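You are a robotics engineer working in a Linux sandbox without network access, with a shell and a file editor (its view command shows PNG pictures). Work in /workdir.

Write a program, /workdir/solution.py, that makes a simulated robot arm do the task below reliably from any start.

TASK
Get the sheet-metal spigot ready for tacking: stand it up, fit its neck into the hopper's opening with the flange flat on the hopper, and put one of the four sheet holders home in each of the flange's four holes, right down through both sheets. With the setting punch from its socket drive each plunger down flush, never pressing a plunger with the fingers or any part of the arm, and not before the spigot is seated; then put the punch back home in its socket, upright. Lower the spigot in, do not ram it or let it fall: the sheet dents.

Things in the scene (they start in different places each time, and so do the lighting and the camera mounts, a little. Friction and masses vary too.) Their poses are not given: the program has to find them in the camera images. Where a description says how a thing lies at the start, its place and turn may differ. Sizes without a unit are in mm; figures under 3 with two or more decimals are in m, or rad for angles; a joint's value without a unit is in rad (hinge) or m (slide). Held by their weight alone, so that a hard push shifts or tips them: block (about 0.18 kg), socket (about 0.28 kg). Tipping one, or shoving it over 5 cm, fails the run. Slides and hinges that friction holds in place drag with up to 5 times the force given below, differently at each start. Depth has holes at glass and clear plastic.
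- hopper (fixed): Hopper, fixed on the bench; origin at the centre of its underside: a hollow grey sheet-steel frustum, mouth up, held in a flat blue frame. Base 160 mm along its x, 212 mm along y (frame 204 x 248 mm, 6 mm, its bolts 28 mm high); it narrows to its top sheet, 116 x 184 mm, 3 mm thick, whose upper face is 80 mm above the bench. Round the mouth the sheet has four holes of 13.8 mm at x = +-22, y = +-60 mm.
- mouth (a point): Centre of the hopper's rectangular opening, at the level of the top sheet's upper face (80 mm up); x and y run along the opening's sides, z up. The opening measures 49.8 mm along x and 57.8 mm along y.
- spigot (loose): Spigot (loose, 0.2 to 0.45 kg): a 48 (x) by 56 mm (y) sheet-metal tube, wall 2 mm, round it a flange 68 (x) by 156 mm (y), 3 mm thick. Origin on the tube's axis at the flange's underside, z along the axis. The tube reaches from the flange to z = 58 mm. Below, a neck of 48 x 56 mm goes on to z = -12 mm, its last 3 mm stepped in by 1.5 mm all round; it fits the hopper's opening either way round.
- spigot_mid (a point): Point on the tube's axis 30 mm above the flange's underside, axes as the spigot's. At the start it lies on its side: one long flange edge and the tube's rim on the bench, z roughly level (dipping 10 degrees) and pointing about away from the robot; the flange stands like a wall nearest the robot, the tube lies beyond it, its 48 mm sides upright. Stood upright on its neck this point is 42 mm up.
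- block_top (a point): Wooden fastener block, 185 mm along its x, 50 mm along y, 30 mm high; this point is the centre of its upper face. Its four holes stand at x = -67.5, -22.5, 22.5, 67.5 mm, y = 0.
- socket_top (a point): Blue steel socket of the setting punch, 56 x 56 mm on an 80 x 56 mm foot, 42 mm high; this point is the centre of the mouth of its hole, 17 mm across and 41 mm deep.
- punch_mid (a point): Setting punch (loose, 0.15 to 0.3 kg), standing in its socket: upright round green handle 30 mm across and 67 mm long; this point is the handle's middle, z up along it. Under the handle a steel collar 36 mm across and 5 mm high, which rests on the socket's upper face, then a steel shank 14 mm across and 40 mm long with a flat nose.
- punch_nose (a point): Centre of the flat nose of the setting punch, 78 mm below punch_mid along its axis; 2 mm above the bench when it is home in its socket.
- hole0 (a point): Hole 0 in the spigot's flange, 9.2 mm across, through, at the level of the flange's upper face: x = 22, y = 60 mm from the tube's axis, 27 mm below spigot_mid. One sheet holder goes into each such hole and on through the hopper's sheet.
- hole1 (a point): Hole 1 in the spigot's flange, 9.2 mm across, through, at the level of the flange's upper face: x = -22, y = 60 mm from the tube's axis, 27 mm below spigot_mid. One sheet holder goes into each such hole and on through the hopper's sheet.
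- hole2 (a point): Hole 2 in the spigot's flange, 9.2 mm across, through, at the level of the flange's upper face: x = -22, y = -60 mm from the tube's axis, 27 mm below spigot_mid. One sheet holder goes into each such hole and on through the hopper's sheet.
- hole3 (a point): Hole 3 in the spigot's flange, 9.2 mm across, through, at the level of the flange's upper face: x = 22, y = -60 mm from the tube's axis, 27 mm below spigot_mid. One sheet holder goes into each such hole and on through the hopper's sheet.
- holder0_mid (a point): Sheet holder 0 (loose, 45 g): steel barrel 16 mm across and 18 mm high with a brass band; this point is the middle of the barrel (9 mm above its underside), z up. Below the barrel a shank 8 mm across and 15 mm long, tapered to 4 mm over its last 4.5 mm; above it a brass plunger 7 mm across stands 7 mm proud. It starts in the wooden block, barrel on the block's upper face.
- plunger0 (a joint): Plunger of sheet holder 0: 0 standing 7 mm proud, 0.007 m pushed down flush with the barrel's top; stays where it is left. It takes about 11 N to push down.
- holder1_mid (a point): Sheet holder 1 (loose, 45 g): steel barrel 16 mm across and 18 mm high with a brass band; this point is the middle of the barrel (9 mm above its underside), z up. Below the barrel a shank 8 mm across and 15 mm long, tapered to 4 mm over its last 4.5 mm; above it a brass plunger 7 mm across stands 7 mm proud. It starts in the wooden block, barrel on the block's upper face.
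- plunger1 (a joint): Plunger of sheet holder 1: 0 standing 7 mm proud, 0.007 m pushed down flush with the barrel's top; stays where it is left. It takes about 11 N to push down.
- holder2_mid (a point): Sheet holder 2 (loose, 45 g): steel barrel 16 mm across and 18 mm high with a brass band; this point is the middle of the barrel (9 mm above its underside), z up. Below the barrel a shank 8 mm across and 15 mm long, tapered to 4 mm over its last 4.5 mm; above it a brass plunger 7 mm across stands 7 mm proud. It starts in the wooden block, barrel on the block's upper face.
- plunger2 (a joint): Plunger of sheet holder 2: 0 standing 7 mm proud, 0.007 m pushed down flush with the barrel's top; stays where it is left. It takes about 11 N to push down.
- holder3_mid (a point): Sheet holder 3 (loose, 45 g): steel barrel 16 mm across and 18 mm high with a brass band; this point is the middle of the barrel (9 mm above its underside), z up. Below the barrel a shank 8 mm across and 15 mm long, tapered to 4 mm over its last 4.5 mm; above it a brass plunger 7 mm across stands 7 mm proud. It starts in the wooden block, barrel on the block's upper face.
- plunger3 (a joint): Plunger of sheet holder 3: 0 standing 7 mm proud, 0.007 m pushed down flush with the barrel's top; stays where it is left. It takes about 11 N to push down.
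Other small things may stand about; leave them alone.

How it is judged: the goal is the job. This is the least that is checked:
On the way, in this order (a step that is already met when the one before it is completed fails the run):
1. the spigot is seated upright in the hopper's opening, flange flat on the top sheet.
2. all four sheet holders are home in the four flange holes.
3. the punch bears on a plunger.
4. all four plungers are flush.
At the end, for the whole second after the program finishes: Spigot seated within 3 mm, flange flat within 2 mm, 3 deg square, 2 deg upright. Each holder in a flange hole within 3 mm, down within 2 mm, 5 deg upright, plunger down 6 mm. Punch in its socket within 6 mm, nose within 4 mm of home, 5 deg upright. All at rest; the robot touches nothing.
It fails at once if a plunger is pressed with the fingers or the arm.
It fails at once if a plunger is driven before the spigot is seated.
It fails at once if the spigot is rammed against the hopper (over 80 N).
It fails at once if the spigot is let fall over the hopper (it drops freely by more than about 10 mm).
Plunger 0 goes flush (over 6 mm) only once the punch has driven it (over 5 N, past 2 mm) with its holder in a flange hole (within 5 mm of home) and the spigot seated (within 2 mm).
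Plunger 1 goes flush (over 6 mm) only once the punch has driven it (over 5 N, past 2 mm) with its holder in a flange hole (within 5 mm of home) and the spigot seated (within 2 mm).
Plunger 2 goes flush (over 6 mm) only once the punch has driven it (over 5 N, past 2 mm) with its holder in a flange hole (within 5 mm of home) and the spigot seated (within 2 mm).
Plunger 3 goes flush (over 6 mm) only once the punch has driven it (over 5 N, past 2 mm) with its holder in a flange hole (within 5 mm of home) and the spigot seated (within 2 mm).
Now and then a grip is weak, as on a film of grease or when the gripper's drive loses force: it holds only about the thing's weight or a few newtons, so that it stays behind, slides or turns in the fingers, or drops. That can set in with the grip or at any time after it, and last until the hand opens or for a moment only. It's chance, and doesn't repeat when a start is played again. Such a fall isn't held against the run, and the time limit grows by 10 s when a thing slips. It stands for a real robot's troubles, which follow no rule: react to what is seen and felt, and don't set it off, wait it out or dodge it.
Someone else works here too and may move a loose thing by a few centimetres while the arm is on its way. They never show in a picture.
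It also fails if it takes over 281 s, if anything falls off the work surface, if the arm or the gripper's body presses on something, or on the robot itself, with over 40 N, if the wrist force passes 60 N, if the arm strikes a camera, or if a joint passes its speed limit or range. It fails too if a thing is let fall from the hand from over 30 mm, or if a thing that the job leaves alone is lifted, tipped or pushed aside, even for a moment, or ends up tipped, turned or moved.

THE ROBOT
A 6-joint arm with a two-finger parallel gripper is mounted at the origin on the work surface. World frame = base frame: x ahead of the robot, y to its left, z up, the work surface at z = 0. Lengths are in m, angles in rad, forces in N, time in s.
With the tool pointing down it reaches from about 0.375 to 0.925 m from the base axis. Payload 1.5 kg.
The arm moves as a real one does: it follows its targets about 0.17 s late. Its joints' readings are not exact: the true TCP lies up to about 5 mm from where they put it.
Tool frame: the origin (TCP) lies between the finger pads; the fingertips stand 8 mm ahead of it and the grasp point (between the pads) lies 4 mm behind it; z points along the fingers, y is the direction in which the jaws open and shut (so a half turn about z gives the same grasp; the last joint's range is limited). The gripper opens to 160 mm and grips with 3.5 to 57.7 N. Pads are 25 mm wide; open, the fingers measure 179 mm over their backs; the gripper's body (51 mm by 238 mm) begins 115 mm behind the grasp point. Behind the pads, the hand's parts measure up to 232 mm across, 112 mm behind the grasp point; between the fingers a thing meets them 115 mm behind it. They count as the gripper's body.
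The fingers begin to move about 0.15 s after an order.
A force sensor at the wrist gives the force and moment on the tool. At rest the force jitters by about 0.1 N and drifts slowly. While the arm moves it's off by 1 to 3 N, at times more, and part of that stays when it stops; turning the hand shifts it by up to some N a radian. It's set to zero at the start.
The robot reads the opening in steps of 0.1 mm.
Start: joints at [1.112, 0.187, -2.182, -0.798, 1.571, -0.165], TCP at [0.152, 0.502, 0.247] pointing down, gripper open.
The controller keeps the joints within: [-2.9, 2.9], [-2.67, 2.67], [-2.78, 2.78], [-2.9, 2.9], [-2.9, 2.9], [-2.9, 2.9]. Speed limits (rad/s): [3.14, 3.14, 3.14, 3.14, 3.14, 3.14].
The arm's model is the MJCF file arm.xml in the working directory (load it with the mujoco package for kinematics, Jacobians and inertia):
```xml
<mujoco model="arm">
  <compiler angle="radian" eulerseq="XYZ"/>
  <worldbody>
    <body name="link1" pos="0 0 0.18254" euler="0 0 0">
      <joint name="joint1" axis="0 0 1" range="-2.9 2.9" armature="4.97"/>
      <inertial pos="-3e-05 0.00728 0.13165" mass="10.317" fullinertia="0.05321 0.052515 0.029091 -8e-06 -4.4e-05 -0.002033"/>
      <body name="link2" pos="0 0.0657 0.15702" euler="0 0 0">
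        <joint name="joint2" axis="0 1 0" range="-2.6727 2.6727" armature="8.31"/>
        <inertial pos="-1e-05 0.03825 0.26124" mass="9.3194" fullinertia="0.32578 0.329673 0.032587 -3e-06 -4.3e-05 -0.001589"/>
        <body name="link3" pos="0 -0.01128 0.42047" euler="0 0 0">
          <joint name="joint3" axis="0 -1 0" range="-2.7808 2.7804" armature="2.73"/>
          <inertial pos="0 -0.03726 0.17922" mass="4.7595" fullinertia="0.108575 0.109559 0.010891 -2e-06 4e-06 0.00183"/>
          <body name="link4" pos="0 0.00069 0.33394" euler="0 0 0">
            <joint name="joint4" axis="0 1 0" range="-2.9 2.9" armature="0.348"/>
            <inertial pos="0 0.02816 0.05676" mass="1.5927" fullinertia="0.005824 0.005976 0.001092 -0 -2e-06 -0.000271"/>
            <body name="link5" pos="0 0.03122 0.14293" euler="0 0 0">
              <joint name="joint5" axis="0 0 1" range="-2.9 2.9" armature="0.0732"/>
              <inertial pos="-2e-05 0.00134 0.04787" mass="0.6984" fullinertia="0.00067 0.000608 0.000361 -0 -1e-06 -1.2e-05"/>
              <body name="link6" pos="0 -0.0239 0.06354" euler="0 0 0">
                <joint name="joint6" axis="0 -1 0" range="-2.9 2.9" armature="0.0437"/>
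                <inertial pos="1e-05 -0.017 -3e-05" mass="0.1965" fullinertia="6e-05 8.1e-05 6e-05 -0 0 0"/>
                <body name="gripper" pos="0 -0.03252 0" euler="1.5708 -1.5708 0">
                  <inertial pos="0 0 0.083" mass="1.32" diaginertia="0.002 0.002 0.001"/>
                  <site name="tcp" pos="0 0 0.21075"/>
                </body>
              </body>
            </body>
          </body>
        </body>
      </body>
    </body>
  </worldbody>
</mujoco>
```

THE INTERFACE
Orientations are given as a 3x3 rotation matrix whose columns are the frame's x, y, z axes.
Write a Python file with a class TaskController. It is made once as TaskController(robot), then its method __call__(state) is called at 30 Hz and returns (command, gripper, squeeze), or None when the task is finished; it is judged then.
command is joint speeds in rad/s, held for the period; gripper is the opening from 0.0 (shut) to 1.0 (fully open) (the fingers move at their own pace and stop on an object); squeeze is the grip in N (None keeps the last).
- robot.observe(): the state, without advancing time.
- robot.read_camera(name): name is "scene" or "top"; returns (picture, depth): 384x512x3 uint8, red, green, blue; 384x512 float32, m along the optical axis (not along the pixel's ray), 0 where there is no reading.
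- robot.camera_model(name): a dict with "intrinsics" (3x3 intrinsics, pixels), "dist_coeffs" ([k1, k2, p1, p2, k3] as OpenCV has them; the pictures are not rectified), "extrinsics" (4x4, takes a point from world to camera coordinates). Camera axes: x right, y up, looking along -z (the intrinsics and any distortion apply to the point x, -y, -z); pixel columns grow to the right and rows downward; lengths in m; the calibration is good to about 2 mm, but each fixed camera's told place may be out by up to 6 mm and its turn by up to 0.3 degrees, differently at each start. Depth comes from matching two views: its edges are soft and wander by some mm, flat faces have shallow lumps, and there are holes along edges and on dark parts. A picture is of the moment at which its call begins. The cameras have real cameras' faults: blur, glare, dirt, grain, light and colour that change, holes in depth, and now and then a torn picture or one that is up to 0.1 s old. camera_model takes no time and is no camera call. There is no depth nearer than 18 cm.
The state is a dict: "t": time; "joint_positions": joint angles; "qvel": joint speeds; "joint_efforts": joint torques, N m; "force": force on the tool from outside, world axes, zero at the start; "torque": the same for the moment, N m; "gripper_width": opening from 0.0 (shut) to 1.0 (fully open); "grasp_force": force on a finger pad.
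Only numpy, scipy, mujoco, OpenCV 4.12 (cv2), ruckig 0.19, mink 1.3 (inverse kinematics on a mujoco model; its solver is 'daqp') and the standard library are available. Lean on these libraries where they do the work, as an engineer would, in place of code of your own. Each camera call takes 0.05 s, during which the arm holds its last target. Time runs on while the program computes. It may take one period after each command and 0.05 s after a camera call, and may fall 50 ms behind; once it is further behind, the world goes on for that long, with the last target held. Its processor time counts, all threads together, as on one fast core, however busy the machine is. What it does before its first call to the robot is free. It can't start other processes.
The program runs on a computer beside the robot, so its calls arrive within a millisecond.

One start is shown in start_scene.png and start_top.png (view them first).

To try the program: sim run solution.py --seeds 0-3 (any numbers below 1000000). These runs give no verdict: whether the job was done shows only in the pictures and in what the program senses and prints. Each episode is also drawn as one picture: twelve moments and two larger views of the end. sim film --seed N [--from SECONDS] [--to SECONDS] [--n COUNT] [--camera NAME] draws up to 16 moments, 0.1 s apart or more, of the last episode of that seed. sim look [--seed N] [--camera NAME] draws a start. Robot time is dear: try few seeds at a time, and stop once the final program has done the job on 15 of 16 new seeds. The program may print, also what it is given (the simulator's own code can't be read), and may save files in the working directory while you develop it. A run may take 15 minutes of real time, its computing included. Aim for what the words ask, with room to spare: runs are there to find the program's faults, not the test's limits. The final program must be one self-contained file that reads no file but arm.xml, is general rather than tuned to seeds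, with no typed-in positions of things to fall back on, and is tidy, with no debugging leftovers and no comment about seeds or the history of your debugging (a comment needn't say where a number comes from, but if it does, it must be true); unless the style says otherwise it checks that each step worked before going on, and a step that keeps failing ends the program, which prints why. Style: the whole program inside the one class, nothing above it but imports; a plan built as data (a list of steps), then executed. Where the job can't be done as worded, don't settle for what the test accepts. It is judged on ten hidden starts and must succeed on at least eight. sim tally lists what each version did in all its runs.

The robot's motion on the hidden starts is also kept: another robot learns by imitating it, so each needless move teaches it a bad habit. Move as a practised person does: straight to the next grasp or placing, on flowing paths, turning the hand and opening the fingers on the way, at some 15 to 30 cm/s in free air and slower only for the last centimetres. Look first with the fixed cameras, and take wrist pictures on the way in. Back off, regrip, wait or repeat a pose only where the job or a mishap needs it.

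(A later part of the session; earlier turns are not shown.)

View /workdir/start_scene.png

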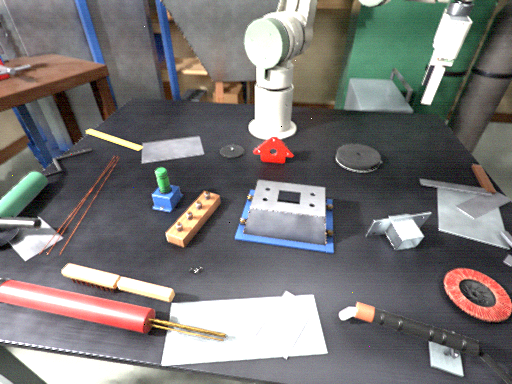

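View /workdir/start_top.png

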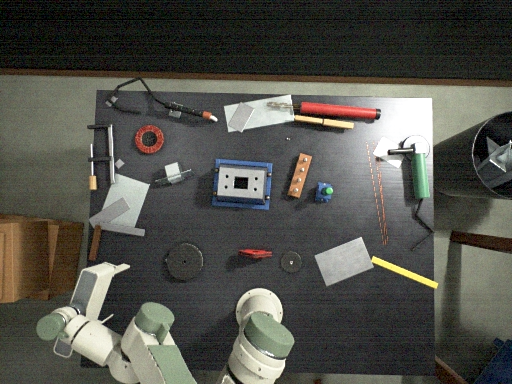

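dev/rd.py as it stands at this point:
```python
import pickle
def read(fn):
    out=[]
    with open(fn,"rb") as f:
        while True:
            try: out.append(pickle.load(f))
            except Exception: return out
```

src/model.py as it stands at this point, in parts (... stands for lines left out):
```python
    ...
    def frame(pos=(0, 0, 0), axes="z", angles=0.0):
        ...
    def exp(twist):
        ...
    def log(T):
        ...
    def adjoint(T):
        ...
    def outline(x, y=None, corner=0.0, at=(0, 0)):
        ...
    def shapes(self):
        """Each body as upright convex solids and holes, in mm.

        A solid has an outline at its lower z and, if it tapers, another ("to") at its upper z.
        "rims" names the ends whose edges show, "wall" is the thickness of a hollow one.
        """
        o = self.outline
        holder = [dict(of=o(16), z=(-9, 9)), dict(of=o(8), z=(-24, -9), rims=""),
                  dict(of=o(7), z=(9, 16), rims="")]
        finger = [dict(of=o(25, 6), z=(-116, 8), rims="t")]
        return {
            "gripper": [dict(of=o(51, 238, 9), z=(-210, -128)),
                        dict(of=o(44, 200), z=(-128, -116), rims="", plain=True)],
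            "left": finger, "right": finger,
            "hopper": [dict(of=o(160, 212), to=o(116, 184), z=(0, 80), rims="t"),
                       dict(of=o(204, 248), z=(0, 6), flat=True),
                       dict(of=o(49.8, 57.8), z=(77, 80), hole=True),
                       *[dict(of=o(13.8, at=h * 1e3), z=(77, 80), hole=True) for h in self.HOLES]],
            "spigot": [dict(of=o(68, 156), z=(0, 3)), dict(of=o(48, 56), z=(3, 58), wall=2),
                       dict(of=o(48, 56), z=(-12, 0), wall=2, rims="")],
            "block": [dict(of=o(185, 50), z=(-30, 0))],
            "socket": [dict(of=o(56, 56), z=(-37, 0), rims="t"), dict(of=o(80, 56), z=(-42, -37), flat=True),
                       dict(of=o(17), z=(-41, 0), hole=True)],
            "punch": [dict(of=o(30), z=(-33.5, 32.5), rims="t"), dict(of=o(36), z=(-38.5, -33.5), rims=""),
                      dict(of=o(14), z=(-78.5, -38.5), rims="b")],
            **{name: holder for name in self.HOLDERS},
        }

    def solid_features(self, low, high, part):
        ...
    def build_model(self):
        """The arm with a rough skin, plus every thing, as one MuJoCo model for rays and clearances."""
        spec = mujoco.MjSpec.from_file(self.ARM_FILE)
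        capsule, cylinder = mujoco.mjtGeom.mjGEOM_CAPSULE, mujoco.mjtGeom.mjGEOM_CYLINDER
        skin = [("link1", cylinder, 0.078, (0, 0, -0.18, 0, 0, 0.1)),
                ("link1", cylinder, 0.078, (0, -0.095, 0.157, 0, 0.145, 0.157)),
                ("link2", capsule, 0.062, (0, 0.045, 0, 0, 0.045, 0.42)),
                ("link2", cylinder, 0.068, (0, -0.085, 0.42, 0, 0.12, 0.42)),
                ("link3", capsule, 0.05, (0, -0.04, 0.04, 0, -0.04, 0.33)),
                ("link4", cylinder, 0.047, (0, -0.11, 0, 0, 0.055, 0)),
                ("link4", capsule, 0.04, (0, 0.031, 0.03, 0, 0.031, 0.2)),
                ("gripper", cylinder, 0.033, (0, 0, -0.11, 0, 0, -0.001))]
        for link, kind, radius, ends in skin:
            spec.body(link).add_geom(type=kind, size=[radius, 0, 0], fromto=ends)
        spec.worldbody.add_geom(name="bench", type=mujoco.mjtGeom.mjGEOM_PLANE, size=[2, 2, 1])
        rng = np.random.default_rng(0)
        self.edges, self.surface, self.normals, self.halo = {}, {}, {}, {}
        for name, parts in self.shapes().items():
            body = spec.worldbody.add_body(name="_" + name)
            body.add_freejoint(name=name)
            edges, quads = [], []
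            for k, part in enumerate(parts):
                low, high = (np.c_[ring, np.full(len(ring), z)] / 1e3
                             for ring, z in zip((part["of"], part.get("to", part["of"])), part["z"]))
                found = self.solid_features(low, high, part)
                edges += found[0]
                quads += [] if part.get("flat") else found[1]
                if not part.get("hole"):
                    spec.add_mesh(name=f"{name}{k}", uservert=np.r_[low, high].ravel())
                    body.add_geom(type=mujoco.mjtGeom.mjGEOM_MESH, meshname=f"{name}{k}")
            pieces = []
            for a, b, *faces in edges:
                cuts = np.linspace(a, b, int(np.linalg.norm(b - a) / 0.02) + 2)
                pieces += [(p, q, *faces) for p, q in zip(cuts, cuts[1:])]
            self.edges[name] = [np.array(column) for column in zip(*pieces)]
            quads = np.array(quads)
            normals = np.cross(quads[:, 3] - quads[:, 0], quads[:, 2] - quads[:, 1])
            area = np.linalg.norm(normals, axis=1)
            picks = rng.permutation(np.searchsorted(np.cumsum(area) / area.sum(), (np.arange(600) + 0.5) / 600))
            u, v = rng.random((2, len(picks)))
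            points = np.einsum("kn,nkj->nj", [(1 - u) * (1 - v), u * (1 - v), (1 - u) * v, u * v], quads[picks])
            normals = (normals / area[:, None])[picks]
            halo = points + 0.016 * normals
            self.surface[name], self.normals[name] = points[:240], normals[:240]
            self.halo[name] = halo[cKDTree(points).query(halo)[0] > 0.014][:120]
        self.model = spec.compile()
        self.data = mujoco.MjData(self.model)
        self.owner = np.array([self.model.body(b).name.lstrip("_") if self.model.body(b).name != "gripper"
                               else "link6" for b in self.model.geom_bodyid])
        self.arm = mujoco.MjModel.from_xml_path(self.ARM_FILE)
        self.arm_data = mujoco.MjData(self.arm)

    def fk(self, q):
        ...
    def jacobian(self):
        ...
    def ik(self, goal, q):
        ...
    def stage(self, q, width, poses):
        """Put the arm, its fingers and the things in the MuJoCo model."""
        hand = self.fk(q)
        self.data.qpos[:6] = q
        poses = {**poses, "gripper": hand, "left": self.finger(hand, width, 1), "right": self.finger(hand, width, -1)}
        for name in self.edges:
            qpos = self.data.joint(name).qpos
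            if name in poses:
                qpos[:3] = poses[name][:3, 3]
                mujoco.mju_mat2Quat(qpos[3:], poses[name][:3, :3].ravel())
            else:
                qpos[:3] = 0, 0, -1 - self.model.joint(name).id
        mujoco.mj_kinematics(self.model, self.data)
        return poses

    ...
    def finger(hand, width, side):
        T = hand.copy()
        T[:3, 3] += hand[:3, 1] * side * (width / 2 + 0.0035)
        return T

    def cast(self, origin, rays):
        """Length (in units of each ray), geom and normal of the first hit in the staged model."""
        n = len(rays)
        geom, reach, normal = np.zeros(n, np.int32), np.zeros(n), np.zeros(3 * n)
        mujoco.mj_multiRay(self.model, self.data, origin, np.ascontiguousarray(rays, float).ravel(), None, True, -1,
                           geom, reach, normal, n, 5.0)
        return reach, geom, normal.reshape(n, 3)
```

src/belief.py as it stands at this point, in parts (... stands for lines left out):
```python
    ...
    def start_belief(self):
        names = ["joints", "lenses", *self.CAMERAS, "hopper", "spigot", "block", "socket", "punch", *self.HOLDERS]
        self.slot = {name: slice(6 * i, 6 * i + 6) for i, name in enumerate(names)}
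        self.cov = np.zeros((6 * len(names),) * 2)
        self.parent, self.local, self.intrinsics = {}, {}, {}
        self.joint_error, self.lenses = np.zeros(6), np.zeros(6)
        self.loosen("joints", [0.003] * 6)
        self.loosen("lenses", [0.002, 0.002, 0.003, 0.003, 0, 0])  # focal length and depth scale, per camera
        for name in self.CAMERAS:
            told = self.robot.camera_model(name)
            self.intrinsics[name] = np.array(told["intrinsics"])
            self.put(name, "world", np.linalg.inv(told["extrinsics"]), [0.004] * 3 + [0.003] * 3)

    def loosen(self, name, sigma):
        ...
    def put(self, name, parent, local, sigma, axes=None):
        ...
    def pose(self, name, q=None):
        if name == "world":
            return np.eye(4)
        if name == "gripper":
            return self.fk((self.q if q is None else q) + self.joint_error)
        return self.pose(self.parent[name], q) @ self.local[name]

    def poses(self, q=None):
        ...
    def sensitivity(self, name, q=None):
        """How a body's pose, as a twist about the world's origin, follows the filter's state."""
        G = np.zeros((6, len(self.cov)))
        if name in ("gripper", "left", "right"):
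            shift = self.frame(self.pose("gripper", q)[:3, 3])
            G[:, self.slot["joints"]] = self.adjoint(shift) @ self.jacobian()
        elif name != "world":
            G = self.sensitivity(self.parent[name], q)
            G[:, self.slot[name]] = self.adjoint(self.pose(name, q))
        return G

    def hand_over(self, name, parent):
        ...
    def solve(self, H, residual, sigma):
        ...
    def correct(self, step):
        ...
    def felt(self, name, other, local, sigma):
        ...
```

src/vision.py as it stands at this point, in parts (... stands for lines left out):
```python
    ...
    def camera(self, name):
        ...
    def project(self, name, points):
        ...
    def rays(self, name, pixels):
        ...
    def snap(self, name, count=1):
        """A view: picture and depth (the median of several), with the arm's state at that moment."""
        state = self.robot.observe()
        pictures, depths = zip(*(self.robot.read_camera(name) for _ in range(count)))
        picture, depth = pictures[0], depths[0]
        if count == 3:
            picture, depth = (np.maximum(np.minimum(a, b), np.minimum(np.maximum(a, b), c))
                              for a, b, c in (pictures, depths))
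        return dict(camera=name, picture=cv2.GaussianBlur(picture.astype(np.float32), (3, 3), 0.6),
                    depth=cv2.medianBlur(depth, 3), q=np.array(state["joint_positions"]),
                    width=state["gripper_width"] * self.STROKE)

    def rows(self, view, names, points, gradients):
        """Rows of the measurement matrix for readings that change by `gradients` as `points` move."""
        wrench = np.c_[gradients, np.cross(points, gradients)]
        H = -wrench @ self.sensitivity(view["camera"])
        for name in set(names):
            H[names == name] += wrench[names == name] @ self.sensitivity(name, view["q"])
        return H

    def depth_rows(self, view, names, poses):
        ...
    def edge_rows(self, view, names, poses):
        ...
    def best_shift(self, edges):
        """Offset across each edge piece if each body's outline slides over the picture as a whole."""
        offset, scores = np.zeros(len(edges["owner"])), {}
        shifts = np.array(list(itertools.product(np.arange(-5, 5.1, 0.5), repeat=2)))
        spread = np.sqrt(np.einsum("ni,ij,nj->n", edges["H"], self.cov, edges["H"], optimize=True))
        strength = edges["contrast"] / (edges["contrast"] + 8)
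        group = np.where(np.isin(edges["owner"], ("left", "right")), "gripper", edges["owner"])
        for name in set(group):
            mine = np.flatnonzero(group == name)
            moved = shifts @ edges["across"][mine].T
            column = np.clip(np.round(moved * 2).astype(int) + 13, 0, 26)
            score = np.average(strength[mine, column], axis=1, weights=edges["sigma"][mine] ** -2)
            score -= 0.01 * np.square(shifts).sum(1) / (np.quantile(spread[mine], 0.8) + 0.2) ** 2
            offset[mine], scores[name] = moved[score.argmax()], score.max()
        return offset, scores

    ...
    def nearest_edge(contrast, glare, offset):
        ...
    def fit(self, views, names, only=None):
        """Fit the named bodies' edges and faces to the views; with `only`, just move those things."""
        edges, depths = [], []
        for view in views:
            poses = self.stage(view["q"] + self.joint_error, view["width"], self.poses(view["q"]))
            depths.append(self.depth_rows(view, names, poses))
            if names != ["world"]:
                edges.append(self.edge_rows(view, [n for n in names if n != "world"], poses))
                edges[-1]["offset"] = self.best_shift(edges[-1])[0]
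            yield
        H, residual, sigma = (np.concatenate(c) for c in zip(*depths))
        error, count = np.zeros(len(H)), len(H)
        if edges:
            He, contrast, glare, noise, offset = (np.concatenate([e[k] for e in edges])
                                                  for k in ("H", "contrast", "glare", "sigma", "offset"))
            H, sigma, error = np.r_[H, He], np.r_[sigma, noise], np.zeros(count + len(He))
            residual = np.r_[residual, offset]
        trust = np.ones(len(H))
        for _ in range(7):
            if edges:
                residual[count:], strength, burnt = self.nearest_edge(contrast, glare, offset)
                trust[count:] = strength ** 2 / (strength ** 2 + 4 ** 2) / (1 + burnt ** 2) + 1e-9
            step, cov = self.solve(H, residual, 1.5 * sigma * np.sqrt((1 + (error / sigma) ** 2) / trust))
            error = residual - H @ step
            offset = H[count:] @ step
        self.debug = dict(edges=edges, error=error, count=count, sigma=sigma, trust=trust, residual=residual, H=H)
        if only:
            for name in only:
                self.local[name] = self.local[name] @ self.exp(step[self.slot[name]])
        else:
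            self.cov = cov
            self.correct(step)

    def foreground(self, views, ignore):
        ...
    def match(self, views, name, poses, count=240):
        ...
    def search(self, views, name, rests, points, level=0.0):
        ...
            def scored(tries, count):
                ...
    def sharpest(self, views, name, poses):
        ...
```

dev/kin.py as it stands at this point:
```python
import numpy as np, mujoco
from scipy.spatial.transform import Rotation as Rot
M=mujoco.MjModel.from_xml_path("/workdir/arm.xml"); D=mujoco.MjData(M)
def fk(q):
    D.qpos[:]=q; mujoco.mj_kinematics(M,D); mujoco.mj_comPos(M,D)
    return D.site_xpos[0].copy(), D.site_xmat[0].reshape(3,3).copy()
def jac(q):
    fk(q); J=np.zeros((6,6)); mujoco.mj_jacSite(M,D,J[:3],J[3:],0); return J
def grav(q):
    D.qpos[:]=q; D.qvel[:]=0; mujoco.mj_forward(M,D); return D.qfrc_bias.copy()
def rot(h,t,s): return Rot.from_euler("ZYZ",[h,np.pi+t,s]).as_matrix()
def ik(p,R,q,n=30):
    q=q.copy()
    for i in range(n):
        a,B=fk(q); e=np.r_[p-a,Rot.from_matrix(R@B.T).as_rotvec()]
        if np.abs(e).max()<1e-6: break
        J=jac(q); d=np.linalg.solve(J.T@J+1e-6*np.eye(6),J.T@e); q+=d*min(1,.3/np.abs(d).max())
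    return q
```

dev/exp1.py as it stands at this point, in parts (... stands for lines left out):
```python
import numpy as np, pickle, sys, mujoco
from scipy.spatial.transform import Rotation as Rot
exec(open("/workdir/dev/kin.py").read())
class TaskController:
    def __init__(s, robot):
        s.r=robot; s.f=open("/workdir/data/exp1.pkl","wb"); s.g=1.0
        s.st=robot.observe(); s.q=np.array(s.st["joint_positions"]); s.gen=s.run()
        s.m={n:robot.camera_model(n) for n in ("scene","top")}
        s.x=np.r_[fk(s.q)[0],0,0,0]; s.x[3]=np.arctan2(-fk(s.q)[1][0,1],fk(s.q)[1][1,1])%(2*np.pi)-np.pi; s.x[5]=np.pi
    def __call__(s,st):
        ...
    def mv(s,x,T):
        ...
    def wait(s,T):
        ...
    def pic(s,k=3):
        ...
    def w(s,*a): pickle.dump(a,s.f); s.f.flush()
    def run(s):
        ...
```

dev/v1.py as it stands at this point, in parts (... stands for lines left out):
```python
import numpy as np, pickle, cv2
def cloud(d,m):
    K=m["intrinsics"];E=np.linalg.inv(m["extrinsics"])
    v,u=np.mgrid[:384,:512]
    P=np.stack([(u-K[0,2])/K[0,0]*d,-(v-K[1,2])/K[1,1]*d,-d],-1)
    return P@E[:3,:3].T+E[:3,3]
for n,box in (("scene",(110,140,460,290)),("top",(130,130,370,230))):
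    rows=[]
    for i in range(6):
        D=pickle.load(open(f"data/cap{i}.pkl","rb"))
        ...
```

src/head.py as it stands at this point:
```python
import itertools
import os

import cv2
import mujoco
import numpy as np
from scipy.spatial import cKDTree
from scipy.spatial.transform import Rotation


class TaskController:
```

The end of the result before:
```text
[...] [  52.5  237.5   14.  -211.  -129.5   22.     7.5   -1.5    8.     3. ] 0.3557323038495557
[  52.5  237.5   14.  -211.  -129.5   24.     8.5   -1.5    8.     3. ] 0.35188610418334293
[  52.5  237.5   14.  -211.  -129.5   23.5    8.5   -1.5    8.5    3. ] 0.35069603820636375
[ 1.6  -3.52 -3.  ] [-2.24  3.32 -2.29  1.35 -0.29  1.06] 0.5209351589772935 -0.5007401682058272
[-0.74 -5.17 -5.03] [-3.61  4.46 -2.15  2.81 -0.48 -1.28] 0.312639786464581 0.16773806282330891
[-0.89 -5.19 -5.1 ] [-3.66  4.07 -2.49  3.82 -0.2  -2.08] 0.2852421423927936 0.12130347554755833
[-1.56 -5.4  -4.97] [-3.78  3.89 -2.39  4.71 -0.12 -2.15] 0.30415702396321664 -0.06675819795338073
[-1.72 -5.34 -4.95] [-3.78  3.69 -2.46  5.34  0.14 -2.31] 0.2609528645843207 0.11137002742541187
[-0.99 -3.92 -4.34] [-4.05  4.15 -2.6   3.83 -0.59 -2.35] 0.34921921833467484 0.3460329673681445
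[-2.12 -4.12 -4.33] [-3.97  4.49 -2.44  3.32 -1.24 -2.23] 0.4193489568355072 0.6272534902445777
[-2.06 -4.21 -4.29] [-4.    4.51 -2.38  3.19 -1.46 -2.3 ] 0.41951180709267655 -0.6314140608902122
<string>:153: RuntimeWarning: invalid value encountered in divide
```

```bash
cd /workdir && df -h . | tail -1 && python - <<'E'
s=open("src/model.py").read()
s=s.replace("dict(of=o(51, 238, 9), z=(-210, -128))","dict(of=o(52, 237.5, 13), z=(-210.5, -129))").replace("z=(-128, -116)","z=(-129, -116)")
s=s.replace('[dict(of=o(25, 6), z=(-116, 8), rims="t")]','[dict(of=o(25, 9), z=(-116, 8))]').replace("width / 2 + 0.0035","width / 2 + 0.0045")
s=s.replace('''        rng = np.random.default_rng(0)
        self.edges''','''        spec.add_hfield(name="clutter", size=[1, 1, 0.3, 0.01], nrow=101, ncol=101, userdata=np.zeros(101 * 101))
        spec.worldbody.add_geom(name="clutter", type=mujoco.mjtGeom.mjGEOM_HFIELD, hfieldname="clutter",
                                pos=[0, 0, -0.05], group=1)
        rng = np.random.default_rng(0)
        self.edges''')
s=s.replace('''        self.model = spec.compile()
''','''        for geom in spec.geoms:
            geom.margin = 0.015
        self.model = spec.compile()
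''')
s=s.replace('''np.ascontiguousarray(rays, float).ravel(), None, True, -1,
                           geom, reach, normal, n, 5.0)''','''np.ascontiguousarray(rays, float).ravel(),
                           np.array([1, 0, 0, 0, 0, 0], np.uint8), True, -1, geom, reach, normal, n, 5.0)''')
s=s.replace("qpos[:3] = 0, 0, -1 - self.model.joint(name).id","qpos[:3] = -3, self.model.joint(name).id, 1")
s=s.replace('''        self.arm = mujoco''','''        self.owner[self.model.geom("clutter").id] = "bench"
        self.arm = mujoco''').replace('''self.owner[self.model.geom("clutter").id] = "bench"''','''self.owner[self.model.geom("clutter").id] = "clutter"''')
open("src/model.py","w").write(s)

s=open("src/belief.py").read()
s=s.replace("# focal length and depth scale, per camera","# per camera: focal length, depth scale, age")
open("src/belief.py","w").write(s)

s=open("src/vision.py").read()
s=s.replace('''                    width=state''','''                    qvel=np.array(state["qvel"]), width=state''')
s=s.replace('''@ self.sensitivity(name, view["q"])
        return H''','''@ self.sensitivity(name, view["q"])
        H[:, self.slot["lenses"].start + 4 + self.CAMERAS.index(view["camera"])] = (
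            -H[:, self.slot["joints"]] @ view["qvel"])
        return H''')
s=s.replace('''        edges, depths = [], []
''','''        edges, depths = [], []
        ages = slice(self.slot["lenses"].start + 4, self.slot["lenses"].stop)
        self.cov[ages, :] = self.cov[:, ages] = 0
        self.cov[ages, ages] = np.eye(2) * 0.035 ** 2
''')
s=s.replace('''        group = np.where(np.isin(edges["owner"], ("left", "right")), "gripper", edges["owner"])
        for name in set(group):
            mine = np.flatnonzero(group == name)''','''        for name in set(edges["owner"]):
            mine = np.flatnonzero(edges["owner"] == name)''')
open("src/vision.py","w").write(s)
s=open("src/belief.py").read()
s=s.replace('name in ("gripper", "left", "right")','name == "gripper"')
open("src/belief.py","w").write(s)
E
cat > src/top.py <<'E'
    """Seats the spigot in the hopper, pins it with four sheet holders and sets their plungers.

    The plan is a list of steps. Each is a generator that yields once per control period and
    raises Mishap when a check fails; it is then tried again from what the cameras show.
    """

    ARM_FILE = os.path.join(os.path.dirname(os.path.abspath(__file__)), "arm.xml")
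    DT = 1 / 30
    LAG = 0.19
    STROKE = 0.16
    TRIES = 5
    CAMERAS = ("scene", "top")
    HOLDERS = ("holder0", "holder1", "holder2", "holder3")
    HOLES = np.array([[0.022, 0.06], [-0.022, 0.06], [-0.022, -0.06], [0.022, -0.06]])
    WORKSPACE = ((0.05, -0.7, 0.007), (1.0, 0.7, 0.17))
    UP = np.array([0.0, 0.0, 1.0])
    # Grip force, room on each side of the open fingers, depth of the fit, and play in it.
    HANDLING = {"spigot": dict(squeeze=50.0, room=0.02, depth=0.012, play=0.0009),
                "holder": dict(squeeze=15.0, room=0.008, depth=0.015, play=0.0008),
                "punch": dict(squeeze=55.0, room=0.012, depth=0.04, play=0.0015)}

    class Mishap(Exception):
        """A check failed."""

    def __init__(self, robot):
        cv2.setNumThreads(1)
        self.robot = robot
        self.build_model()
        self.start_belief()
        self.state = robot.observe()
        self.q = np.array(self.state["joint_positions"])
        self.forces = collections.deque([np.zeros(6)] * 15, maxlen=15)
        self.opening, self.squeeze = self.STROKE, 20.0
        self.held, self.held_width = None, 0.0
        self.exit = np.zeros(3)
        self.bump_limit = 25.0
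        self.clock, self.pieces, self.base, self.target = 0.0, [], None, None
        self.plan = [("survey the bench", self.survey, ()),
                     ("seat the spigot", self.seat_spigot, ()),
                     *[(f"put a holder in hole {i}", self.fit_holder, (i,)) for i in range(4)],
                     *[(f"drive plunger {i}", self.drive_plunger, (i,)) for i in range(4)],
                     ("put the punch back", self.return_punch, ()),
                     ("withdraw", self.withdraw, ())]
        self.runner = self.execute()

    def __call__(self, state):
        self.state, self.q = state, np.array(state["joint_positions"])
        self.forces.append(np.r_[state["force"], state["torque"]])
        trouble = self.reflex()
        try:
            self.runner.throw(self.Mishap(trouble)) if trouble else next(self.runner)
        except StopIteration:
            return None
        return self.follow(), self.opening / self.STROKE, self.squeeze

    def execute(self):
        for label, step, arguments in self.plan:
            for attempt in range(self.TRIES):
                try:
                    if attempt:
                        yield from self.recover()
                    yield from step(*arguments)
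                    break
                except self.Mishap as mishap:
                    print(f"{self.state['t']:.1f} s, {label}: {mishap}")
                    self.halt()
            else:
                print(f"Stopping: could not {label} in {self.TRIES} tries.")
                return
        print(f"Done in {self.state['t']:.1f} s.")

    def reflex(self):
        """Trouble that must interrupt whatever step is running, if any."""
        if self.held and self.width() < self.held_width - 0.003:
            name, self.held = self.held, None
            self.hand_over(name, "world")
            return f"the {name} slipped out of the fingers"
        if self.pieces and np.linalg.norm(self.forces[-1][:3] - self.forces[0][:3]) > self.bump_limit:
            return "the hand bumped into something"
        return None

    def width(self):
        return self.state["gripper_width"] * self.STROKE

    def handling(self, name):
        return self.HANDLING[name.rstrip("0123")]

E
cat > src/motion.py <<'E'
    # ------------------------------------------------------------------ motion
    # The hand's course is a sum of overlapping minimum-jerk pieces. A point on it is nine numbers:
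    # the TCP's position as the joints read it, and joint angles that give its orientation.

    @staticmethod
    def ease(u):
        u = min(max(u, 0.0), 1.0)
        return u ** 3 * (10 - 15 * u + 6 * u * u)

    @staticmethod
    def duration(delta):
        length = np.linalg.norm(delta[:3])
        return max(0.25 + length / 0.3 + min(length * 3, 0.25), 0.3 + np.abs(delta[3:]).max() / 1.2)

    @staticmethod
    def shift(vector):
        return np.r_[vector, np.zeros(6)]

    def course(self, base, pieces, time):
        return base + sum(delta * self.ease((time - start) / span) for start, span, delta in pieces)

    def joints_at(self, point, near):
        T = self.fk(point[3:])
        T[:3, 3] = point[:3]
        return self.ik(T, near)

    def point_for(self, q):
        """The course point at which the true joint angles are q."""
        return np.r_[self.fk(q - self.joint_error)[:3, 3], q - self.joint_error]

    def destination(self):
        return self.course(self.base, self.pieces, np.inf)

    def follow(self):
        """Joint speeds that take the controller's target to the next point of the course."""
        if self.base is None:
            return np.zeros(6)
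        self.clock += self.DT
        done = [p for p in self.pieces if p[0] + p[1] <= self.clock]
        self.base = self.course(self.base, done, np.inf)
        self.pieces = [p for p in self.pieces if p[0] + p[1] > self.clock]
        q = self.joints_at(self.course(self.base, self.pieces, self.clock), self.target)
        if q is None:
            return np.zeros(6)
        limits = self.arm.jnt_range
        speed = (np.clip(q, limits[:, 0] + 0.02, limits[:, 1] - 0.02) - self.target) / self.DT
        speed /= max(1.0, np.abs(speed).max() / 2.3)
        self.target = self.target + speed * self.DT
        return speed

    def glide(self, delta, span=None):
        self.pieces.append((self.clock, span or self.duration(delta), delta))

    def halt(self):
        """Drop the rest of the course and hold the arm where it is now."""
        if self.base is not None:
            self.pieces, self.base = [], np.r_[self.fk(self.q)[:3, 3], self.q]

    def pause(self, seconds):
        for _ in range(round(seconds / self.DT)):
            yield

    def arrive(self, early=0.0):
        """Wait until the course has only `early` seconds left."""
        end = max([start + span for start, span, _ in self.pieces], default=self.clock)
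        yield from self.pause(end - early - self.clock)

    def clearance(self, q, width, poses, held=None, tight=False):
        """Room to spare around the arm, the hand and the thing it holds; `tight` is for grasps and fits."""
        if held:
            poses = {**poses, held[0]: self.fk(q) @ held[1]}
        self.stage(q, width, poses)
        mujoco.mj_collision(self.model, self.data)
        need = {"link3": 0.015, "link4": 0.015, "link6": 0.015, "gripper": 0.012,
                "left": 0.0005 if tight else 0.004, "right": 0.0005 if tight else 0.004}
        if held:
            need[held[0]] = 0.006
        room = 0.015
        for pair, distance in zip(self.owner[self.data.contact.geom], self.data.contact.dist):
            moving = [name for name in pair if name in need]
            if len(moving) == 2 and ("link3" not in pair or "link4" in pair):
                continue
            if moving and not {"link2", "link3"} >= set(pair):
                if not (tight and held and held[0] in pair and {"world", "hopper", "spigot", "socket"} & (set(pair) - {held[0]})):
                    room = min(room, distance - max(need[name] for name in moving))
        return room

    def reach(self, goal):
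        """Joint angles (elbow up, within the limits) for the TCP pose `goal`, or None."""
        wrist = goal[:3, 3] - 0.243 * goal[:3, 2]
        heading = np.arctan2(wrist[1], wrist[0])
        pitch = np.arctan2(goal[:2, 2] @ [np.cos(heading), np.sin(heading)], -goal[2, 2])
        q = np.array([heading, 0.9, -1.7, np.pi / 2 - pitch - 2.6, np.pi / 2, 0.0])
        turn = self.fk(q)[:3, :3].T @ goal[:3, :3]
        q[5] = np.arctan2(turn[1, 0], turn[0, 0])
        q = self.ik(goal, q)
        if q is None:
            return None
        q[5] = (q[5] + np.pi) % (2 * np.pi) - np.pi
        return q if self.allowed(q, 0.07) else None

    def allowed(self, q, margin):
        return (np.abs(q) < self.arm.jnt_range[:, 1] - margin).all() and q[2] < -0.2 and 0.35 < q[4] < 2.8

    def hop(self, q_goal, width):
        """Set out for the joint angles q_goal: out along `exit`, across on the lowest free arch, and down."""
        start, goal = self.destination(), self.point_for(q_goal)
        poses = self.poses()
        held = self.held and (self.held, self.local[self.held])
        way_out = np.linalg.norm(self.exit)
        best = None
        for rise in (0.0, 0.015, 0.03, 0.05, 0.075, 0.1, 0.14, 0.2):
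            level = max(start[2] + self.exit[2], goal[2]) + rise
            lift = self.shift(self.exit + self.UP * max(0.0, min(level - start[2] - self.exit[2], 2 * rise + 0.02)))
            sink = self.shift(-self.UP * (level - goal[2] if level - goal[2] < rise + 0.04 else rise + 0.04))
            if not way_out and start[2] > level - rise + 0.03:
                lift *= rise > 0.05
            cross = goal - start - lift - sink
            spans = [self.duration(d) for d in (lift, cross, sink)]
            clear = next(u for u in np.linspace(0, 1, 21)
                         if self.ease(u) * np.linalg.norm(lift) >= 0.75 * way_out - 1e-9) * spans[0]
            begin = max(0.0, clear - 0.1 * spans[1])
            pieces = [(0.0, spans[0], lift), (begin, spans[1], cross),
                      (max(begin + spans[1] - 0.75 * spans[2], clear), spans[2], sink)]
            room, q = 1.0, self.joints_at(start, self.target)
            for time in np.linspace(clear + 0.1, max(p[0] + p[1] for p in pieces), 30):
                q = self.joints_at(self.course(start, pieces, time), q)
                if q is None or not self.allowed(q, 0.03):
                    room = -1.0
                    break
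                fingers = max(width, self.width() - 0.12 * time) if width < self.width() else width
                room = min(room, self.clearance(q + self.joint_error, fingers, poses, held))
                if best and room < best[0]:
                    break
            if best is None or room > best[0]:
                best = room, pieces
            if room > 0:
                break
            yield
        self.note("hop", rise, best[0], [(round(p[0], 2), round(p[1], 2)) for p in best[1]])
        if best[0] < -0.004:
            raise self.Mishap("no free path")
        self.pieces += [(self.clock + start, span, delta) for start, span, delta in best[1]]
        self.loosen("joints", [0.0003] * 6)
        self.exit = np.zeros(3)
        return clear

    def aim(self, goal, span):
        """Bend the course so that it ends with the TCP at the pose `goal`."""
        end = self.destination()
        q = self.ik(goal, self.target + self.joint_error)
        if q is None:
            raise self.Mishap("out of reach")
        self.glide(self.point_for(q) - end, span)

    def raised(self, pose, height):
        return self.frame(self.UP * height) @ pose

    def wrench(self, count=2):
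        return np.mean(list(self.forces)[-count:], axis=0)

E
cat > src/task.py <<'E'
    # ------------------------------------------------------------------ finding things

    def rests(self, name):
        """Poses in which a thing can stand or lie on a level face at z = 0; the one it starts in is first."""
        f = self.frame
        if name == "spigot":
            side, end = np.arctan2(10, 55), np.arctan2(50, 55)
            return [f((0, 0, 0.034 * np.cos(side) + 0.003 * np.sin(side)), "y", np.pi / 2 + side),
                    f((0, 0, 0.012)), f((0, 0, 0.058), "y", np.pi),
                    f((0, 0, 0.078 * np.cos(end) + 0.003 * np.sin(end)), "x", np.pi / 2 + end)]
        if name == "punch":
            return [f((0, 0, 0.0805)), f((0, 0, 0.0165), "y", np.pi / 2 + 0.045)]
        if name in self.HOLDERS:
            return [f((0, 0, 0.008), "y", np.pi / 2)]
        return [f((0, 0, {"hopper": 0.0, "block": 0.03, "socket": 0.042}[name]))]

    def settle(self, views, name, pose):
        """Believe that a thing rests about at `pose`, and refine that on the views."""
        self.put(name, "world", pose, [0.004, 0.004, 0, 0, 0, 0.08], np.eye(3))
        yield from self.fit(views, [name], only=[name])

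    def find(self, views, name, rests, near=None, radius=1.0):
        points = self.foreground(views, self.load(name))
        points = points[np.hypot(points[:, 0], points[:, 1]) < 0.9]
        if near is not None:
            points = points[np.linalg.norm(points[:, :2] - near[:2], axis=1) < radius]
        yield
        score, pose = yield from self.search(views, name, rests, points)
        self.note("find", name, score)
        if score < 0.03:
            raise self.Mishap(f"cannot see the {name}")
        yield from self.settle(views, name, pose)

    def load(self, name):
        """A thing and those that it carries."""
        return [name] + [n for n, parent in self.parent.items() if parent == name]

    def find_socket(self, views):
        """The socket, under the punch."""
        under = self.pose("punch")[:3, 3] * [1, 1, 0]
        turns = [self.frame(under, "z", a) @ self.rests("socket")[0] for a in np.radians(np.arange(0, 180, 10))]
        self.put("socket", "world", turns[0], [0.002, 0.002, 0, 0, 0, 0])
        yield from self.settle(views, "socket", (yield from self.sharpest(views, "socket", turns)))
        self.put("punch", "socket", self.frame((0, 0, 0.0385)), [0.0004, 0.0004, 0, 0, 0, 0])

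    def survey(self):
        views = [self.snap(camera, 3) for camera in self.CAMERAS]
        yield from self.fit(views, ["world"])
        for name in ("hopper", "spigot", "block", "punch"):
            yield from self.find(views, name, self.rests(name)[:1])
        yield from self.find_socket(views)
        for name, x in zip(self.HOLDERS, (-0.0675, -0.0225, 0.0225, 0.0675)):
            self.put(name, "block", self.frame((x, 0, 0.009)), [0.0003, 0.0003, 0, 0, 0, 0])
        yield from self.fit(views, ["hopper", "spigot", "block", "socket", "punch", "gripper"])
        self.map_clutter(views)
        block = np.linalg.inv(self.pose("hopper")) @ self.pose("block")
        self.holes = sorted(self.HOLES, key=lambda h: (h[1] * block[1, 3], h[0] * h[1] * self.pose("hopper")[0, 0]))
        self.filled = []
        self.target = self.q.copy()
        self.base = np.r_[self.fk(self.q)[:3, 3], self.q]

    def map_clutter(self, views):
        """Height map of everything on the bench that is no part of the job."""
        points = self.foreground(views, [])
        things = np.vstack([self.surface[n] @ T[:3, :3].T + T[:3, 3] for n, T in self.poses().items()])
        hopper = np.abs((points - self.pose("hopper")[:3, 3]) @ self.pose("hopper")[:3, :2])
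        points = points[(cKDTree(things[:, :2]).query(points[:, :2])[0] > 0.025) & (hopper > [0.12, 0.14]).any(1)]
        cells = tuple(np.round(points[:, 1::-1] / 0.02 + 50).astype(int).T)
        heights, counts = np.zeros((2, 101, 101))
        np.maximum.at(heights, cells, points[:, 2] + 0.05)
        np.add.at(counts, cells, 1)
        self.model.hfield_data[:] = (heights * (counts > 2) / 0.3).ravel()

    def look(self, names, cameras=CAMERAS):
        """Take pictures on the way and refine the hand's and the named things' poses."""
        views = [self.snap(camera) for camera in cameras]
        yield from self.fit(views, ["gripper", *names])
        return views

    def moved(self, views, name):
        """Whether a resting thing fits the views clearly better somewhere near than where it is believed."""
        self.foreground(views, self.load(name))
        steps = np.arange(-6, 7) * 0.008
        shifts = np.array([(x, y, 0) for x in steps for y in steps])
        poses = np.tile(self.pose(name), (len(shifts), 1, 1))
        poses[:, :3, 3] += shifts
        score = self.match(views, name, poses)
        here = score[len(shifts) // 2]
        away = score[np.linalg.norm(shifts, axis=1) > 0.01].max()
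        self.note("moved", name, here, away)
        return away > here + 0.005

    # ------------------------------------------------------------------ picking and placing

    def grasps(self, name):
        """Ways to hold a thing as it now lies: (TCP pose in the thing's frame, width, cost)."""
        f, pose = self.frame, self.pose(name)
        if name == "spigot":
            across = np.pi / 2 * (abs(pose[2, 1]) > 0.5)
            return [(f((0, 0, 0.025), "zyz", [across, np.pi + tilt, flip]), 0.048 if across else 0.056,
                     0.8 * abs(tilt) ** 2 * (pose[2, 2] > 0.9))
                    for tilt in np.radians([0, *range(-70, -29, 5), *range(30, 71, 5)]) for flip in (0, np.pi)]
        yaw = (np.linalg.inv(pose) @ self.pose("hopper"))[:2, 0]
        height, width = (-0.024, 0.03) if name == "punch" else (0.002, 0.016)
        return [(f((0, 0, height), "zy", [np.arctan2(yaw[1], yaw[0]) + turn, np.pi]), width, abs(np.sin(turn)))
                for turn in np.radians(np.arange(0, 360, 30))]

    def choose(self, name, targets, grasps=None):
        """The cheapest free pair of grasp and target: (grasp, width, joints at the grasp, target's index)."""
        poses, best = self.poses(), None
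        others = {n: T for n, T in poses.items() if n != name}
        for grasp, width, cost in grasps or self.grasps(name):
            open_width = width + 2 * self.handling(name)["room"]
            q = self.reach(poses[name] @ grasp) if not self.held else self.q + self.joint_error
            if q is None:
                continue
            room = 0.015 if self.held else self.clearance(q, open_width, poses, tight=True)
            if room < 0:
                continue
            for index, target in enumerate(targets):
                q_there = self.reach(target @ grasp)
                if q_there is None:
                    continue
                total = cost + 0.3 * np.linalg.norm(q - self.q) + 0.5 * np.linalg.norm(q_there - q)
                if best and total > best[0]:
                    continue
                spare = min(room, self.clearance(q_there, width + 0.012, others, (name, np.linalg.inv(grasp)), True))
                total += 60 * (0.015 - spare) * (name == "spigot")
                if spare >= 0 and (best is None or total < best[0]):
                    best = total, grasp, width, q, index
            yield
        return best and best[1:]

    def pick(self, name, grasp, width, q):
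        """Go to a thing, checking on the way that it is still there, and close the fingers on it."""
        handling, carrier = self.handling(name), self.parent[name]
        carrier = name if carrier in ("world", "hopper") else carrier
        approach = 0.075 if name == "spigot" else 0.04
        back = self.frame((0, 0, -approach))
        above = self.ik(self.pose(name) @ grasp @ back, q)
        if above is None:
            raise self.Mishap(f"cannot get at the {name}")
        clear = yield from self.hop(above, width + 2 * handling["room"])
        yield from self.pause(clear + self.LAG)
        self.opening = width + 2 * handling["room"]
        yield from self.arrive(0.15)
        self.aim(self.pose(name) @ grasp, 0.75 + 5 * approach)
        yield from self.pause(0.2)
        views = [self.snap(camera) for camera in (self.CAMERAS if name == "spigot" else self.CAMERAS[:1])]
        if self.moved(views, carrier):
            self.stale = carrier
            raise self.Mishap(f"the {carrier} has been moved")
        self.bump_limit = 8.0
        yield from self.fit(views, ["gripper", "hopper", carrier] + ["punch"] * (carrier == "socket"))
        self.aim(self.pose(name) @ grasp, 0.45)
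        yield from self.arrive(0.0)
        self.opening, self.squeeze, self.bump_limit = 0.0, handling["squeeze"], 25.0
        yield from self.pause(0.2)
        yield from self.look(["hopper"])
        for _ in range(30):
            before = self.width()
            yield
            if abs(self.width() - before) < 0.0002 and self.state["grasp_force"] > 2:
                break
        self.note("grip", name, self.width() * 1e3, self.state["grasp_force"])
        if abs(self.width() - width) > 0.003:
            raise self.Mishap(f"the fingers closed to {self.width() * 1e3:.0f} mm on the {name}")
        self.take(name, grasp, carrier)

    def take(self, name, grasp, carrier):
        """The closed fingers have centred the thing between them, and may have nudged what carried it."""
        self.note("offset", name, self.log(np.linalg.inv(grasp) @ np.linalg.inv(self.pose(name)) @ self.pose("gripper")) * 1e3)
        if carrier != name:
            self.loosen(carrier, [0.001, 0.001, 0, 0, 0, 0.015])
        self.hand_over(name, "gripper")
        held = self.local[name]
        turn = self.log(held @ grasp)[3:] * [1, 0, 1]
        held[:3, :3] = self.exp(np.r_[0, 0, 0, -turn])[:3, :3] @ held[:3, :3]
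        held[1, 3] = 0.0
        self.held, self.held_width = name, self.width()
        self.exit = self.UP * (self.handling(name)["depth"] + 0.012)

    def let_go(self, parent):
        name, self.held = self.held, None
        self.opening = self.held_width + 0.014
        self.hand_over(name, parent)
        yield from self.pause(0.2)
        self.exit = -self.pose("gripper")[:3, 2] * {"spigot": 0.06, "punch": 0.075}.get(name, 0.03)

    def tool_for(self, pose):
        """Pose of the TCP that puts the held thing at `pose`."""
        return pose @ np.linalg.inv(self.local[self.held])

    def bring(self, home, height, watch):
        """Carry the held thing to `height` above home() and refine the aim on the way in."""
        q = self.reach(self.raised(self.tool_for(home()), height + 0.018))
        if q is None:
            raise self.Mishap(f"cannot carry the {self.held} there")
        yield from self.hop(q, self.held_width)
        yield from self.arrive(0.15)
        self.glide(self.shift(-self.UP * 0.018), 1.0)
        yield from self.pause(0.33)
        views = yield from self.look(watch)
        before = self.destination()
        self.aim(self.raised(self.tool_for(home()), height), 0.4)
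        self.note("aim", (self.destination() - before)[:3] * 1e3)
        yield from self.arrive(0.1)
        return views

    def lower(self, floor, speed, push):
        """Lower the held thing, yielding sideways, until it bears with `push` or is below the level `floor`.

        speed(height above floor) is its pace while it touches nothing. Gives the wrench on it.
        """
        zero, pace, stuck, touching = self.zero, 0.006, collections.deque(maxlen=8), False
        for _ in range(300):
            wrench = self.wrench() - zero
            height = self.pose(self.held)[2, 3] - floor
            if height < 0:
                break
            if wrench[2] > 2.5 and not touching:
                self.pieces, self.base[2] = [], self.fk(self.q)[2, 3] - 0.0002
            touching = wrench[2] > (1.0 if touching else 2.5)
            if touching:
                pace = 0.00015 * (push - wrench[2])
                stuck.append(height)
                if len(stuck) == stuck.maxlen and stuck[0] - height < 0.0001 and wrench[2] > 0.4 * push:
                    break
            else:
                pace = min(speed(height), max(pace, 0.002) + 0.002)
                stuck.clear()
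            side = wrench[:2] - np.clip(wrench[:2], -1.2, 1.2)
            self.base[:3] += np.r_[np.clip(0.00018 * side, -0.003, 0.003), -pace] * self.DT
            yield
        return self.wrench(4) - zero

    def insert(self, home, support):
        """Lower the held thing into its fit, feeling round for the way in if it stands on the rim."""
        name = self.held
        depth, play = self.handling(name)["depth"], self.handling(name)["play"]
        self.zero = self.wrench(5)

        def speed(height):
            inside = depth + 0.004 - height
            return 0.008 if inside < 0.005 or height < 0.009 else min(0.04, 4 * (height - 0.007))

        stride = 0.0014 if name == "spigot" else 0.003
        turns = np.arange(19) * 2.4
        spiral = np.diff(stride * np.sqrt(np.arange(19))[:, None] * np.c_[np.cos(turns), np.sin(turns)], axis=0)
        for step in spiral:
            wrench = yield from self.lower(home()[2, 3] - 0.004, speed, 7.0)
            error = self.log(np.linalg.inv(home()) @ self.pose(name))
            self.note("insert", name, error * 1e3, wrench)
            if error[2] < 0.5 * depth:
                break
            self.glide(self.shift(self.UP * 0.002), 0.2)
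            yield from self.pause(0.15)
            self.glide(self.shift(np.r_[step, 0]), 0.25)
            yield from self.pause(0.3)
        else:
            raise self.Mishap(f"the {name} will not go in")
        self.felt(name, support, np.linalg.inv(self.pose(support)) @ home(),
                  [0.7 * play, 0.7 * play, 0.0003, 1, 1, 0.02 if name == "spigot" else 1])

    def recover(self):
        yield from self.pause(0.5)
        self.stop_here()

    # ------------------------------------------------------------------ steps

    def seat_spigot(self):
        seats = [self.frame((0, 0, 0.08), "z", turn) for turn in (0, np.pi)]
        choice = yield from self.choose("spigot", [self.pose("hopper") @ seat for seat in seats])
        if not choice:
            yield from self.stand_spigot()
            choice = yield from self.choose("spigot", [self.pose("hopper") @ seat for seat in seats])
        grasp, width, q, index = choice
        self.note("choice", np.degrees(np.arccos(-grasp[2, 2])), q, self.reach(self.pose("hopper") @ seats[index] @ grasp))
        yield from self.pick("spigot", grasp, width, q)

        def home():
            return self.pose("hopper") @ seats[index]

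        self.loosen("spigot", [0.001, 0, 0.001, 0, 0.01, 0])
        yield from self.bring(home, 0.015, ["hopper", "spigot"])
        yield from self.insert(home, "hopper")
        yield from self.let_go("hopper")
        seat = self.log(np.linalg.inv(seats[index]) @ self.local["spigot"])
        self.put("spigot", "hopper", self.frame((0, 0, 0.08)), [0.0005, 0.0005, 0, 0, 0, 0.012])
        sign = 1 - 2 * index
        self.local["spigot"] = self.frame((*np.clip(sign * seat[:2], -0.0009, 0.0009), 0.08), "z", seat[5])

    def stand_spigot(self):
        here = self.pose("spigot")[:3, 3] * [1, 1, 0]
        spots = [self.frame(here + [x, y, 0.012], "z", turn) for x, y in ((0, 0), (0, 0.08), (0.08, 0), (-0.06, 0))
                 for turn in np.radians(np.arange(0, 360, 30))]
        grasp, width, q, index = yield from self.choose("spigot", spots)
        self.note("stand", np.degrees(np.arccos(-grasp[2, 2])), q, self.reach(spots[index] @ grasp))
        yield from self.pick("spigot", grasp, width, q)
        yield from self.bring(lambda: spots[index], 0.005, ["hopper", "spigot"])
        self.zero = self.wrench(5)
        yield from self.lower(0.0, lambda height: 0.01, 5.0)
        self.felt("spigot", "world", spots[index], [1, 1, 0.0003, 1, 1, 1])
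        yield from self.let_go("world")
        pose = self.pose("spigot")
        self.put("spigot", "world", self.frame((*pose[:2, 3], 0.012), "z", np.arctan2(pose[1, 0], pose[0, 0])),
                 [0.002, 0.002, 0, 0, 0, 0.02])

    def facing(self, name, place):
        """The held round thing upright at `place`, turned as it is now."""
        pose = self.pose(name)
        return self.frame(place, "z", np.arctan2(pose[1, 0], pose[0, 0]))

    def fit_holder(self, index):
        waiting = [n for n in self.HOLDERS if n not in self.filled]
        name = min(waiting, key=lambda n: np.linalg.norm(self.pose(n)[:2, 3] - self.pose("hopper")[:2, 3]))
        seat = self.frame((*self.holes[index], 0.012))
        turned = self.facing(name, np.zeros(3))

        def home():
            return self.frame((self.pose("spigot") @ seat)[:3, 3]) @ turned

        grasp, width, q, _ = yield from self.choose(name, [home()])
        yield from self.pick(name, grasp, width, q)
        yield from self.bring(home, 0.018, ["hopper", "spigot"])
        yield from self.insert(home, "spigot")
        yield from self.let_go("spigot")
        self.put(name, "spigot", seat, [0.0003, 0.0003, 0, 0, 0, 0])
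        self.filled.append(name)

    def drive_plunger(self, index):
        name = self.filled[index]
        if not self.held:
            self.punch_turn = self.facing("punch", np.zeros(3))

        def home():
            return self.frame(self.pose(name)[:3, 3] + self.UP * (0.009 + 0.0785)) @ self.punch_turn

        if not self.held:
            grasp, width, q, _ = yield from self.choose("punch", [home()])
            yield from self.pick("punch", grasp, width, q)
        yield from self.bring(home, 0.01, ["hopper", "spigot", "punch"])
        zero, trace = self.wrench(5), []
        self.bump_limit = 50.0
        for _ in range(200):
            force, height = (self.wrench(1) - zero)[2], self.pose("punch")[2, 3] - home()[2, 3]
            trace.append((round(height * 1e3, 1), round(force, 1)))
            drag = np.median([f for h, f in trace if 2 < h < 5] or [50])
            if force > min(drag + 10, 45) or height < -0.004:
                break
            self.base[2] -= (0.008 if height > 0.003 else 0.004) * self.DT
            yield
        self.note("press", " ".join(f"{h}:{f}" for h, f in trace[::2]))
        self.halt()
        self.exit = self.UP * 0.012
        self.glide(self.shift(self.UP * 0.002), 0.2)
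        yield from self.pause(0.5)
        self.bump_limit = 25.0

    def return_punch(self):
        def home():
            return self.frame(self.pose("socket")[:3, 3] + self.UP * 0.0385) @ self.punch_turn

        yield from self.bring(home, 0.043, ["hopper", "socket", "punch"])
        yield from self.insert(home, "socket")
        yield from self.let_go("socket")

    def withdraw(self):
        self.glide(self.shift(self.exit + self.UP * 0.03))
        yield from self.arrive(-self.LAG)
E
sed -i 's/^import itertools/import collections\nimport itertools/' src/head.py
cat > dev/wrap.py <<'E'

import pickle, hashlib, copy, time
np.set_printoptions(precision=2,suppress=True,linewidth=220)
Base=TaskController
class Rec:
    def __init__(s,r): s.r=r; s.dir=None; s.n=0
    def camera_model(s,n):
        m=s.r.camera_model(n)
        if s.dir is None:
            s.id=hashlib.md5(np.array(m["extrinsics"]).tobytes()).hexdigest()[:5]
            s.dir="/workdir/data/r_"+s.id; os.makedirs(s.dir,exist_ok=True)
            for f in os.listdir(s.dir): os.remove(s.dir+"/"+f)
            s.f=open(s.dir+"/log.pkl","wb"); print("id",s.id)
            s.w("models",{k:s.r.camera_model(k) for k in ("scene","top")})
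        return m
    def w(s,*a): pickle.dump(a,s.f); s.f.flush()
    def observe(s): st=s.r.observe(); s.w("obs",st); return st
    def read_camera(s,n):
        a,b=s.r.read_camera(n)
        with open(f"{s.dir}/{s.n}.pkl","wb") as f: pickle.dump((a,(b*16000).astype(np.uint16)),f)
        s.w("cam",n,s.n); s.n+=1
        return a,b
class TaskController(Base):
    ARM_FILE="/workdir/arm.xml"
    def __init__(s,r): super().__init__(Rec(r))
    def note(s,*a):
        line="%.2f "%s.state["t"]+" ".join("%.3f"%x if isinstance(x,float) else str(x) for x in a)
        s.robot.w("note",line)
        if a[0] in VERBOSE: print(line)
    def __call__(s,st):
        s.robot.w("tick",st)
        out=super().__call__(st)
        s.robot.w("cmd",out,s.target,s.held,s.joint_error.copy())
        return out
VERBOSE=()
E
cat > dev/build.sh <<'E'
cd /workdir; cat src/{head,top,model,belief,vision,motion,task}.py > dev/core.py; cat dev/core.py dev/wrap.py > dev/run.py
E
cat > dev/notes.py <<'E'
import sys; sys.path.insert(0,"/workdir/dev")
from rd import *
for r in read(f"/workdir/data/r_{sys.argv[1]}/log.pkl"):
    if r[0]=="note" and (len(sys.argv)<3 or r[1].split()[1] in sys.argv[2:]): print(r[1])
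E
cat > dev/dry.py <<'E'
# kinematic dry run of survey + spigot planning on saved starts
import sys; sys.path.insert(0,"dev")
import pickle,time
__file__="/workdir/x.py"; exec(open("dev/core.py").read())
np.set_printoptions(precision=2,suppress=True,linewidth=220)
class Fake:
    def __init__(s,D): s.D=D; s.k=0
    def camera_model(s,n): return s.D[n+"_m"]
    def observe(s): return s.D["s"]
    def read_camera(s,n): s.k+=1; return s.D[n][s.k%8]
def run(g):
    t=time.process_time();n=0;mx=0
    try:
        while True: a=time.process_time(); next(g); n+=1; mx=max(mx,time.process_time()-a)
    except StopIteration as e: print("   cpu %.2f ticks %d max %.3f"%(time.process_time()-t,n,mx)); return e.value
TaskController.note=lambda s,*a: print(*a)
for i in range(6):
    c=TaskController(Fake(pickle.load(open(f"data/cap{i}.pkl","rb")))); run(c.survey()); print(i,c.pose("hopper")[:2,3])
    seats=[c.pose("hopper")@c.frame((0,0,.08),"z",t) for t in (0,np.pi)]
    r=run(c.choose("spigot",seats))
    if r:
        g,w,q,k=r; print("DIRECT",np.degrees(np.arccos(-g[2,2])),q,c.reach(seats[k]@g))
        run(c.hop(c.ik(c.pose("spigot")@g@c.frame((0,0,-.075)),q),.096))
E
bash dev/build.sh; OMP_NUM_THREADS=1 python dev/dry.py
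```

```text
/dev/vda        252G  2.0G   80G   3% /
find hopper 0.2506811
find spigot 0.13106862
find block 0.24520262
find punch 0.116576836
   cpu 0.47 ticks 28 max 0.043
0 [0.56 0.07]
   cpu 0.09 ticks 9 max 0.011
DIRECT 35.00000000000002 [ 0.39  1.23 -0.82  0.65  1.83  0.12] [ 0.06  1.13 -2.41 -2.55  1.37  0.3 ]
Traceback (most recent call last):
  File "/workdir/dev/dry.py", line 23, in <module>
    run(c.hop(c.ik(c.pose("spigot")@g@c.frame((0,0,-.075)),q),.096))
    ~~~^^^^^^^^^^^^^^^^^^^^^^^^^^^^^^^^^^^^^^^^^^^^^^^^^^^^^^^^^^^^^
  File "/workdir/dev/dry.py", line 14, in run
    while True: a=time.process_time(); next(g); n+=1; mx=max(mx,time.process_time()-a)
                                       ~~~~^^^
  File "<string>", line 752, in hop
  File "<string>", line 674, in point_for
TypeError: unsupported operand type(s) for -: 'NoneType' and 'float'
```

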